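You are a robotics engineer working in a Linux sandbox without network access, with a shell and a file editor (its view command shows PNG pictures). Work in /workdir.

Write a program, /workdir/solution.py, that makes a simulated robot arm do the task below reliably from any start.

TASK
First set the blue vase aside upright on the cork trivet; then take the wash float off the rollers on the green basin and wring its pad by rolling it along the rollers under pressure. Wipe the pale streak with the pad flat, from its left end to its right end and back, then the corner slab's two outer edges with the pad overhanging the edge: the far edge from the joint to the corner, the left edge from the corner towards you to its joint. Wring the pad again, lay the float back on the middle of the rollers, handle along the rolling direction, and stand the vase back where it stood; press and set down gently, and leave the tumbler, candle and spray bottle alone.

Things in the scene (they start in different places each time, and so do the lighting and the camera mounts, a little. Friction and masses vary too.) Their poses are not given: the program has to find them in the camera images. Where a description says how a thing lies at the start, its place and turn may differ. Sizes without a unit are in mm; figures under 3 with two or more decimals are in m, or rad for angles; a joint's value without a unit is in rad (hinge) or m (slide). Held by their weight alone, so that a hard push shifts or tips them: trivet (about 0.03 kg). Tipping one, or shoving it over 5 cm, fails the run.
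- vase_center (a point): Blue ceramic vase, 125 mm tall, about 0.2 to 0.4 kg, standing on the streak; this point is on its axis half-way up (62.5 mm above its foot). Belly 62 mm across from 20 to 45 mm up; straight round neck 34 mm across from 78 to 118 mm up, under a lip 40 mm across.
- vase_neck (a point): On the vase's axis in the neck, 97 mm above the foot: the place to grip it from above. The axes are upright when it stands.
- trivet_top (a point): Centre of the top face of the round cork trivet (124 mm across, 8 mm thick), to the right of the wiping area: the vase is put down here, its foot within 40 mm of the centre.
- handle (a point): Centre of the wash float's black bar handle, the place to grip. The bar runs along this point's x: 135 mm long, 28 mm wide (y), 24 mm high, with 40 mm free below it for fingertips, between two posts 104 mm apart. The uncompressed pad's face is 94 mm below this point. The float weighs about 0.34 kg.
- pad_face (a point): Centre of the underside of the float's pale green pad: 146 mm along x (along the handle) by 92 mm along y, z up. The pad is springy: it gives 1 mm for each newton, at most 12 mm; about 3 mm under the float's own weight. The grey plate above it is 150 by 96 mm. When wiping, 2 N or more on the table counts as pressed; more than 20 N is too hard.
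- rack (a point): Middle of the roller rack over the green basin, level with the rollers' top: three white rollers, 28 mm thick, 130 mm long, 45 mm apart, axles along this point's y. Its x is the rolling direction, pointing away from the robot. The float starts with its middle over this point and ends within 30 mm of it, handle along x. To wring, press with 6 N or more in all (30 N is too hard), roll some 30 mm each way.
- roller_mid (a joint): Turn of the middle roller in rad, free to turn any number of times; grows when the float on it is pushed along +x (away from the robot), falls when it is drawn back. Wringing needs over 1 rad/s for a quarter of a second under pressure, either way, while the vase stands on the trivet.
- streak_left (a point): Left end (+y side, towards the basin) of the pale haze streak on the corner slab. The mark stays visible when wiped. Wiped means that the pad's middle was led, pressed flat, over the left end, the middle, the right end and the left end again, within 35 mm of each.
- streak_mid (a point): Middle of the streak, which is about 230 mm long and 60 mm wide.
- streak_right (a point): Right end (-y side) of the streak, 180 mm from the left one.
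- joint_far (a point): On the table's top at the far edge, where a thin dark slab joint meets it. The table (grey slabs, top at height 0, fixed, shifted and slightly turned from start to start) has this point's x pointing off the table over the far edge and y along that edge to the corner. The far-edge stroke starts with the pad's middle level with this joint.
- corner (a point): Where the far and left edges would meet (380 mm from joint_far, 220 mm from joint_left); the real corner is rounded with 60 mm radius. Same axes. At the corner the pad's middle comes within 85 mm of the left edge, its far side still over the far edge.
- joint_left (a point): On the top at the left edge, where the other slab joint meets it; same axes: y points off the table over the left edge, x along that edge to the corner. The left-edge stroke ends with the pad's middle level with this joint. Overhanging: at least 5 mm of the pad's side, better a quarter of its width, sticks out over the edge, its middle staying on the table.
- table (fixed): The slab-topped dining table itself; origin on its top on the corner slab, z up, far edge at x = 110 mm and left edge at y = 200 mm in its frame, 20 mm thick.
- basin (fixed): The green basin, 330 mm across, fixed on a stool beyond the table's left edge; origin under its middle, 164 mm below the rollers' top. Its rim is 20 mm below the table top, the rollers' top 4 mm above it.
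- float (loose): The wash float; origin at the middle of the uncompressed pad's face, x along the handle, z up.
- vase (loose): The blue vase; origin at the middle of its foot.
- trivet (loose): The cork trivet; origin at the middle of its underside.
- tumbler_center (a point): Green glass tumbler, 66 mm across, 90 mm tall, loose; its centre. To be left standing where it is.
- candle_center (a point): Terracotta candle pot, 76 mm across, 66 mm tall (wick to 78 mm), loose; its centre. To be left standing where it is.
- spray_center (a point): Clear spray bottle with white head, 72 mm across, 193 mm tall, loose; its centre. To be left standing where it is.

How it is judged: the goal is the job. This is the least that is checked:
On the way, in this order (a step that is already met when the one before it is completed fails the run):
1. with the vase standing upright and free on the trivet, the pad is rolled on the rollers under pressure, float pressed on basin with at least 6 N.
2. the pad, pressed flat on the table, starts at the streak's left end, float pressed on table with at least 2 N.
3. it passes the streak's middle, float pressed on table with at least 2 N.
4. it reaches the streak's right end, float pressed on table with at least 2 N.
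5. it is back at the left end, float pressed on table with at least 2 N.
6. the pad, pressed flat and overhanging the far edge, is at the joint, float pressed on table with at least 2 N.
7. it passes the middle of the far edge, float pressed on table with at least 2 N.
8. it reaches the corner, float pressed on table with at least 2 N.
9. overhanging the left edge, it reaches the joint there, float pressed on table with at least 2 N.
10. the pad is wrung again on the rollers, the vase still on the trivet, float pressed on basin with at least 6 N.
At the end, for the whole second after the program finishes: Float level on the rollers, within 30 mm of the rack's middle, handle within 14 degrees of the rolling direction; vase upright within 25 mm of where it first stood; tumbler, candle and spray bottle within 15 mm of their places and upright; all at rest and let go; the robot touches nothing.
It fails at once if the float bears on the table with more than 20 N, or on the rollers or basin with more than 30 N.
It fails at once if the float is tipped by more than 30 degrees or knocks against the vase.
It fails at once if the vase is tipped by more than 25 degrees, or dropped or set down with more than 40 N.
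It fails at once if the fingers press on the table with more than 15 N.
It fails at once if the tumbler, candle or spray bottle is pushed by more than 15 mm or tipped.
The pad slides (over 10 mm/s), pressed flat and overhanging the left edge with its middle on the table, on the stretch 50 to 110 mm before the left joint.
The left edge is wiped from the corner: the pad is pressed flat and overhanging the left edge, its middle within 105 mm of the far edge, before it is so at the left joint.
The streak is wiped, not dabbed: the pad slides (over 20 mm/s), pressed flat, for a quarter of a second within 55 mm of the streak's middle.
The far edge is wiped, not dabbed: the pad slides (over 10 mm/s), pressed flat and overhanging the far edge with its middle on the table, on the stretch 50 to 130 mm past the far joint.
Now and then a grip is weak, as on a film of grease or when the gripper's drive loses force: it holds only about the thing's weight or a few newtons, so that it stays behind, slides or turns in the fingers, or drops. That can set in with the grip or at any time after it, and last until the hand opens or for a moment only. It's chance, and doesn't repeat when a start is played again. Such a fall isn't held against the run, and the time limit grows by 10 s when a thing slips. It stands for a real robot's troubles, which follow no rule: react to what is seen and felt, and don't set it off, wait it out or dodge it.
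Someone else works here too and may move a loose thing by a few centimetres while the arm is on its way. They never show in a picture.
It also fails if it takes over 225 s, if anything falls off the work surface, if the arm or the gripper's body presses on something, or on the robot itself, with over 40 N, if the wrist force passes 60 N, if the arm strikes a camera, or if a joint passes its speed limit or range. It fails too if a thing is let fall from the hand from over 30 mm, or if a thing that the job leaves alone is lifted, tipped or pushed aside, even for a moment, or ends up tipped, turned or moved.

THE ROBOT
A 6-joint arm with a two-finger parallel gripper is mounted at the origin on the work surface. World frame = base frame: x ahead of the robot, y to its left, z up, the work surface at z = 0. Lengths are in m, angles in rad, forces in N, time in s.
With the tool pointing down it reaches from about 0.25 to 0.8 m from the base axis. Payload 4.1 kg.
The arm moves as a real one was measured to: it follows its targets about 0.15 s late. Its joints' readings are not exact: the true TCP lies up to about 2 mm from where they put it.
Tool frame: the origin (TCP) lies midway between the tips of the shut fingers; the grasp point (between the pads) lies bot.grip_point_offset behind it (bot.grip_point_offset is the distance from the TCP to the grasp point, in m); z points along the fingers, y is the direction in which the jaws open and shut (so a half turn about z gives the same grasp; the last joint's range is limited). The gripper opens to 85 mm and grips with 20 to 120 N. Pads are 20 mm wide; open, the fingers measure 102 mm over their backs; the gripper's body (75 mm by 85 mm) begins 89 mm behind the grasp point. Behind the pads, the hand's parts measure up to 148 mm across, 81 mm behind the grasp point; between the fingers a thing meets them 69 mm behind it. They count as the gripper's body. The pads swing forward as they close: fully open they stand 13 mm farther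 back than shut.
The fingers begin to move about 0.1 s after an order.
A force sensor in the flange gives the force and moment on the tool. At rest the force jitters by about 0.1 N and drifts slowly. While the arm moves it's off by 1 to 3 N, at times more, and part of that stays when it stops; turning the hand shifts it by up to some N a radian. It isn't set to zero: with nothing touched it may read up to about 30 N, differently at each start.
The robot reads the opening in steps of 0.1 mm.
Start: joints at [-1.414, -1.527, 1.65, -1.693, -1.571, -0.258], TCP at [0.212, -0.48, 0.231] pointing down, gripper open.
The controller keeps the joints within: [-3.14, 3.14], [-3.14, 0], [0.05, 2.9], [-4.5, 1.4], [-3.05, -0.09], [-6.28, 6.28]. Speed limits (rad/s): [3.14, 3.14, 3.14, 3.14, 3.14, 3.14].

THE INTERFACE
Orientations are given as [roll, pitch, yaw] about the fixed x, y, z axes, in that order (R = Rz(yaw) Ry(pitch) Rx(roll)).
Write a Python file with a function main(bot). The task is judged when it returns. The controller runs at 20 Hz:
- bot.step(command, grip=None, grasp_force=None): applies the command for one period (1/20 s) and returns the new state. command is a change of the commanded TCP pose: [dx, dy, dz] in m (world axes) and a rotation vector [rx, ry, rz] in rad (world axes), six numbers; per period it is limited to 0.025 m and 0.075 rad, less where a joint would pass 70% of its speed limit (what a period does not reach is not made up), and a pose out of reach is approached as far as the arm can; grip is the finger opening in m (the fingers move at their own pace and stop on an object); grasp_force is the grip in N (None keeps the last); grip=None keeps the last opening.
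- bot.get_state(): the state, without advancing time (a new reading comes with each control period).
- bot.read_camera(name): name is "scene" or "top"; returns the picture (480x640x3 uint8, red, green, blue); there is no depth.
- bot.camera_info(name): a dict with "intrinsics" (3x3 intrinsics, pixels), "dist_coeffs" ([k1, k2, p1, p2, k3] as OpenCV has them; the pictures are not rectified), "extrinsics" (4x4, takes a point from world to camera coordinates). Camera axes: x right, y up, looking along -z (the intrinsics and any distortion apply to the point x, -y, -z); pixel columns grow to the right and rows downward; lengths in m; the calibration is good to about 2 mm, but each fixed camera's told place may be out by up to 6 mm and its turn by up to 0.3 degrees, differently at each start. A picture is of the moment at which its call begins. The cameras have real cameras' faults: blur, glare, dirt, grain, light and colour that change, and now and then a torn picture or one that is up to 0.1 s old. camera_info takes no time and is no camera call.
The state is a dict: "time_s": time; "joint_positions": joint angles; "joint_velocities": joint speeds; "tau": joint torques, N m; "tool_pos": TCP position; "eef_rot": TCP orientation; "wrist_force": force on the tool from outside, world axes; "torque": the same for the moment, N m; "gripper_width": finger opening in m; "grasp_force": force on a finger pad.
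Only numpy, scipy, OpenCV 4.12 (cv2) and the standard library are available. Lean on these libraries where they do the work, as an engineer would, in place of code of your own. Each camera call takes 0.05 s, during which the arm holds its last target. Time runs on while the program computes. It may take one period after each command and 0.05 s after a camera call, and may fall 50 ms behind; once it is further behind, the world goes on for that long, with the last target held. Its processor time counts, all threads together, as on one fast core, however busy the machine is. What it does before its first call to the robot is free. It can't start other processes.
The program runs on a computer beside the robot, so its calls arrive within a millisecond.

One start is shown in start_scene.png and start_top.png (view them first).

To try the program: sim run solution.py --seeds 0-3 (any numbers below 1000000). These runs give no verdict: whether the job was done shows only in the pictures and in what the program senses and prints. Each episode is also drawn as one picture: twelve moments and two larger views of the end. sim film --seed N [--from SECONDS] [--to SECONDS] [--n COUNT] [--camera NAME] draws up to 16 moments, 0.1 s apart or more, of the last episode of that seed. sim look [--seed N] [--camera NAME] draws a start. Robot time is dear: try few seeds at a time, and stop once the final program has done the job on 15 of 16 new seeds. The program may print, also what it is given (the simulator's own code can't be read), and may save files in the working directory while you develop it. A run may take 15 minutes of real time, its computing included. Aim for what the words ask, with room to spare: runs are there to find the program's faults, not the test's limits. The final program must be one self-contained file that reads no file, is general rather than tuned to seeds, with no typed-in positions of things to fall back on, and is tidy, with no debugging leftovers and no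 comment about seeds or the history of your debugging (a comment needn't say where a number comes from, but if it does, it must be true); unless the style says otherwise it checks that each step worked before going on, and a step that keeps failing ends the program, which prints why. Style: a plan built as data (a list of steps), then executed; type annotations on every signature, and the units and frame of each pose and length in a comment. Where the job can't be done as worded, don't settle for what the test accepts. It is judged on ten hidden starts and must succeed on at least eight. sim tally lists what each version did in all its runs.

View /workdir/start_scene.png

View /workdir/start_top.png

```bash
cd /workdir; ls -la; sim --help; nproc; python3 -V
```

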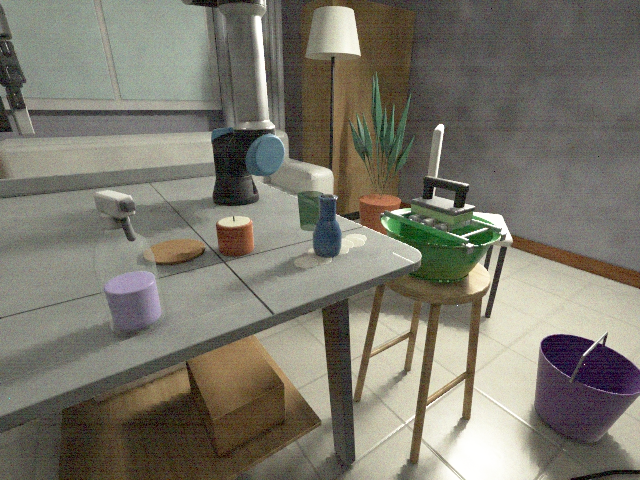

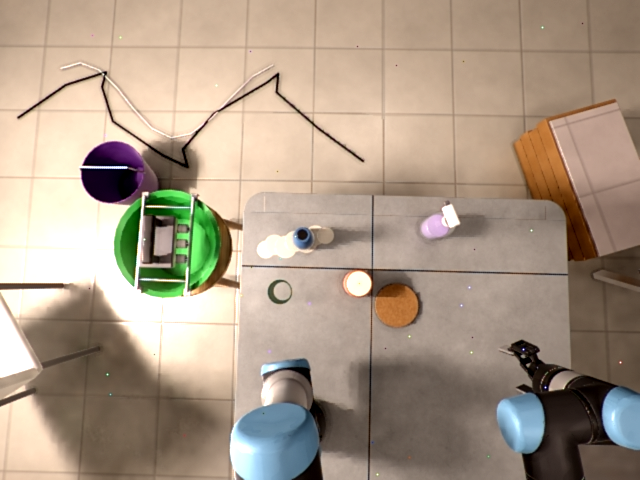

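```text
total 956
drwxr-xr-x  3 agent agent   4096 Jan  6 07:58 .
drwxr-xr-x 23 root  root    4096 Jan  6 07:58 ..
drwxr-xr-x  2 agent agent   4096 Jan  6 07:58 pics
-rw-r--r--  1 agent agent 630145 Jan  1  1970 start_scene.png
-rw-r--r--  1 agent agent 334213 Jan  1  1970 start_top.png
usage: sim [-h] {run,look,film,tally} ...

positional arguments:
  {run,look,film,tally}

options:
  -h, --help            show this help message and exit
4
Python 3.13.15
```

```bash
cd /workdir; for c in run look film tally; do sim $c --help; done; ls pics; python3 -c "import cv2,scipy,numpy;print(cv2.__version__,scipy.__version__,numpy.__version__)"; python3 -c "import matplotlib"
python3 -c "
import cv2
a=cv2.imread('start_top.png')[150:360,90:480];cv2.imwrite('/tmp/a.png',cv2.resize(a,None,fx=4,fy=4,interpolation=cv2.INTER_CUBIC))
a=cv2.imread('start_scene.png')[130:350,80:530];cv2.imwrite('/tmp/b.png',cv2.resize(a,None,fx=3.5,fy=3.5,interpolation=cv2.INTER_CUBIC))"
```

View /tmp/a.png

View /tmp/b.png

```text
usage: sim run [-h] [--seeds SEEDS] [--film] program

positional arguments:
  program

options:
  -h, --help     show this help message and exit
  --seeds SEEDS
  --film
usage: sim look [-h] [--seed SEED] [--camera CAMERA]

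options:
  -h, --help       show this help message and exit
  --seed SEED
  --camera CAMERA
usage: sim film [-h] [--seed SEED] [--from START] [--to STOP] [--n N]
                [--camera CAMERA]

options:
  -h, --help       show this help message and exit
  --seed SEED
  --from START
  --to STOP
  --n N
  --camera CAMERA
usage: sim tally [-h] [program]

positional arguments:
  program

options:
  -h, --help  show this help message and exit
4.12.0 1.16.1 2.3.5
Traceback (most recent call last):
  File "<string>", line 1, in <module>
    import matplotlib
ModuleNotFoundError: No module named 'matplotlib'
```

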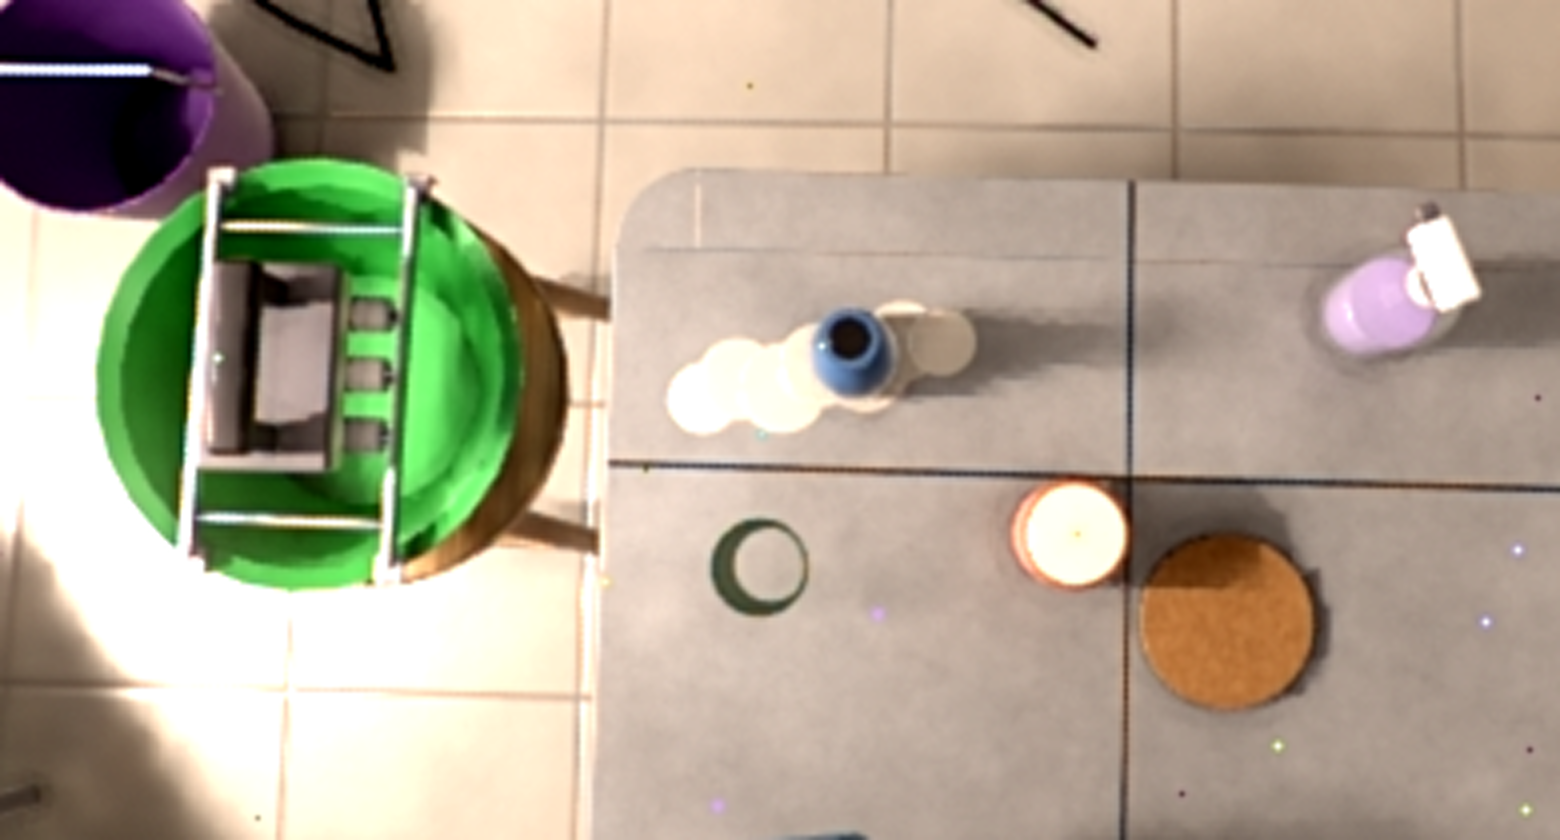

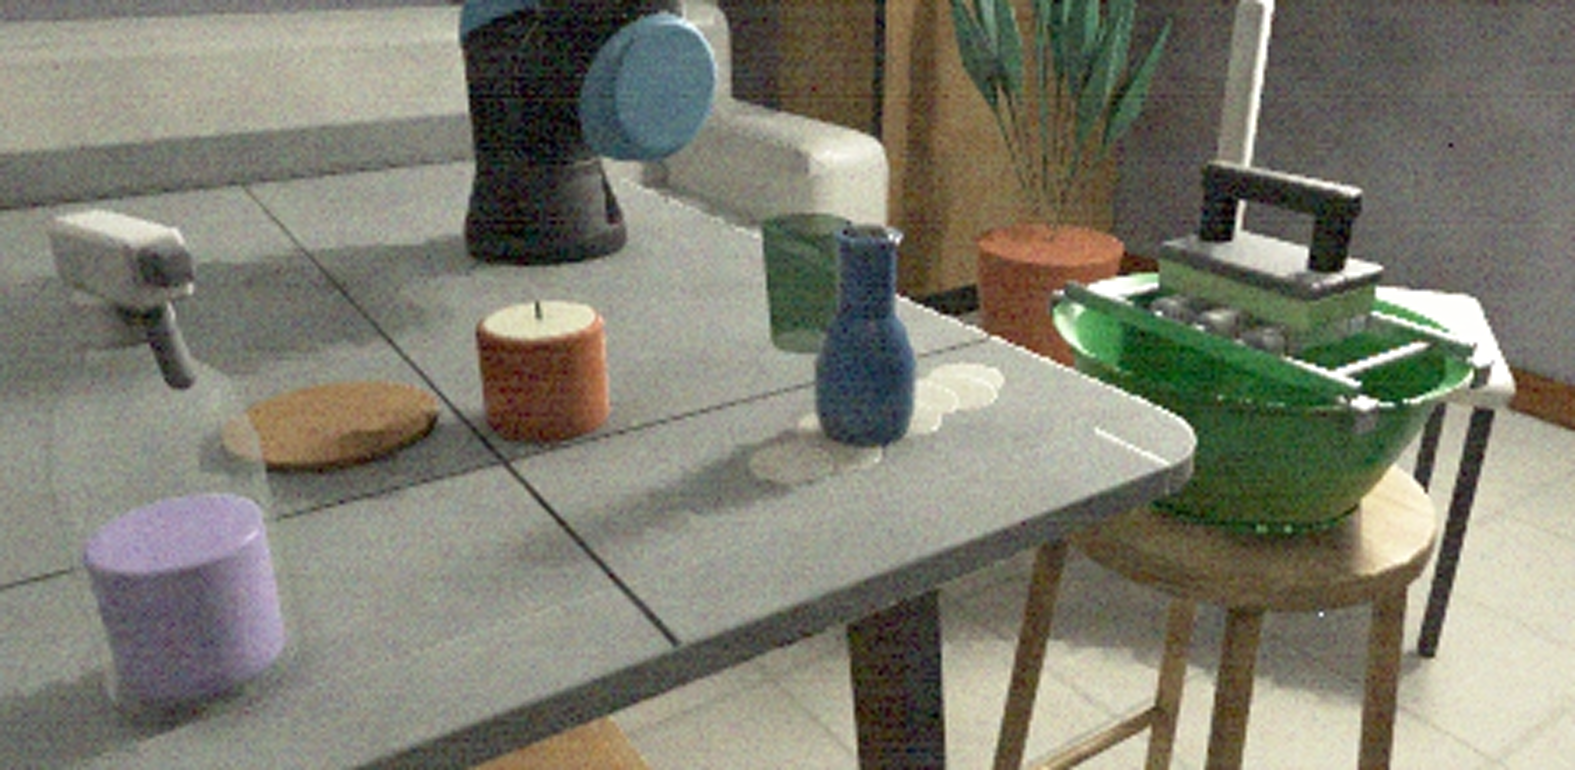

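```bash
cd /workdir; mkdir -p data dev; cat > dev/grab.py <<'E'
import numpy as np, os, time
def main(bot):
    d={}
    for c in ("top","scene"):
        i=bot.camera_info(c)
        for k,v in i.items(): d[c+"_"+k]=np.array(v)
    fr={"top":[],"scene":[]}
    for k in range(7):
        for c in fr: fr[c].append(bot.read_camera(c))
    for c in fr: d[c]=np.array(fr[c])
    s=bot.get_state()
    print(s, bot.grip_point_offset, [a for a in dir(bot) if not a.startswith('_')])
    np.set_printoptions(precision=4,suppress=True)
    print({k:v for k,v in d.items() if k not in fr})
    np.savez_compressed("/workdir/data/g_%d.npz"%int(time.time()*1000),**d)
E
time sim run dev/grab.py --seeds 0-1; ls data pics
```

```text
seed 0: ran (2.51 s, 0.51 s of it while the program computed)
  peaks (forces smoothed over 0.04 s; joint_speed as a share of its limit): {'wrist_N': 0.02, 'joint_speed': 0.0}
  printed:
    {'time_s': 0.7, 'joint_positions': array([-1.414116, -1.527108,  1.649592, -1.693176, -1.570812, -0.25812 ]), 'joint_velocities': array([ 0.00146931,  0.00082992, -0.00072115,  0.001071  , -0.00150692,
           -0.00138913]), 'tau': array([-6.96282276e-03, -2.48386115e+01, -2.29544562e+01, -2.51155655e+00,
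            1.04869299e-02,  3.95722237e-03]), 'tool_pos': array([ 0.21155861, -0.48046641,  0.23116428]), 'eef_rot': array([-3.14158118e+00,  1.04871407e-04, -1.15599600e+00]), 'wrist_force': array([ 2.58777015,  4.55620584, -7.66395911]), 'torque': array([ 0.15049524, -0.03378905,  0.04483363]), 'grasp_force': 0.0, 'gripper_width': 0.085384} 0.0188 ['Unreachable', 'camera_info', 'get_state', 'grip_point_offset', 'read_camera', 'step']
    {'top_intrinsics': array([[393.66,   0.  , 311.07],
           [  0.  , 392.64, 241.75],
           [  0.  ,   0.  ,   1.  ]]), 'top_dist_coeffs': array([-0.0514,  0.0538, -0.0002,  0.0007, -0.0175]), 'top_extrinsics': array([[-0.0073, -1.    ,  0.002 , -0.0323],
           [ 0.9941, -0.0071,  0.1086, -0.5014],
           [-0.1086,  0.0028,  0.9941, -1.091 ],
           [ 0.    ,  0.    ,  0.    ,  1.    ]]), 'scene_intrinsics': array([[329.5111,   0.    , 319.5   ],
           [  0.    , 329.5111, 239.5   ],
           [  0.    ,   0.    ,   1.    ]]), 'scene_dist_coeffs': array([-0.0091,  0.0116,  0.    ,  0.    ,  0.    ]), 'scene_extrinsics': array([[ 0.5898,  0.8075,  0.0035, -0.272 ],
           [-0.3553,  0.2556,  0.8991,  0.182 ],
           [ 0.7252, -0.5316,  0.4377, -1.0747],
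           [ 0.    ,  0.    ,  0.    ,  1.    ]])}
seed 1: ran (2.6 s, 0.6 s of it while the program computed)
  peaks (forces smoothed over 0.04 s; joint_speed as a share of its limit): {'wrist_N': 0.02, 'joint_speed': 0.0}
  printed:
    {'time_s': 0.7, 'joint_positions': array([-1.41408 , -1.527096,  1.649604, -1.693188, -1.5708  , -0.258084]), 'joint_velocities': array([-1.09576659e-03,  1.66542275e-03, -3.79006783e-04, -3.74599809e-05,
            4.65720680e-04, -2.27466550e-04]), 'tau': array([-5.10230170e-03, -2.48028571e+01, -2.29642768e+01, -2.51793804e+00,
           -3.41331502e-02, -1.02066426e-03]), 'tool_pos': array([ 0.2115796 , -0.48045845,  0.23115352]), 'eef_rot': array([-3.14156652e+00,  1.13411648e-04, -1.15599600e+00]), 'wrist_force': array([ 0.46350351, -4.60807858, -1.94652359]), 'torque': array([ 0.0129666 , -0.00042724, -0.00903263]), 'grasp_force': 0.0, 'gripper_width': 0.085384} 0.0188 ['Unreachable', 'camera_info', 'get_state', 'grip_point_offset', 'read_camera', 'step']
    {'top_intrinsics': array([[393.66,   0.  , 311.07],
           [  0.  , 392.64, 241.75],
           [  0.  ,   0.  ,   1.  ]]), 'top_dist_coeffs': array([-0.0514,  0.0538, -0.0002,  0.0007, -0.0175]), 'top_extrinsics': array([[-0.0201, -0.9998, -0.0031, -0.0113],
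           [ 0.9928, -0.0203,  0.1178, -0.4968],
           [-0.1179, -0.0007,  0.993 , -1.1093],
           [ 0.    ,  0.    ,  0.    ,  1.    ]]), 'scene_intrinsics': array([[329.5111,   0.    , 319.5   ],
           [  0.    , 329.5111, 239.5   ],
           [  0.    ,   0.    ,   1.    ]]), 'scene_dist_coeffs': array([-0.0091,  0.0116,  0.    ,  0.    ,  0.    ]), 'scene_extrinsics': array([[ 0.6154,  0.7882,  0.009 , -0.2916],
           [-0.3108,  0.2322,  0.9217,  0.1622],
           [ 0.7244, -0.57  ,  0.3878, -1.0732],
           [ 0.    ,  0.    ,  0.    ,  1.    ]])}
2 run
data:
g_1799222400386.npz
g_1799222400553.npz

pics:

real	0m8.095s
user	0m0.022s
sys	0m0.007s
```

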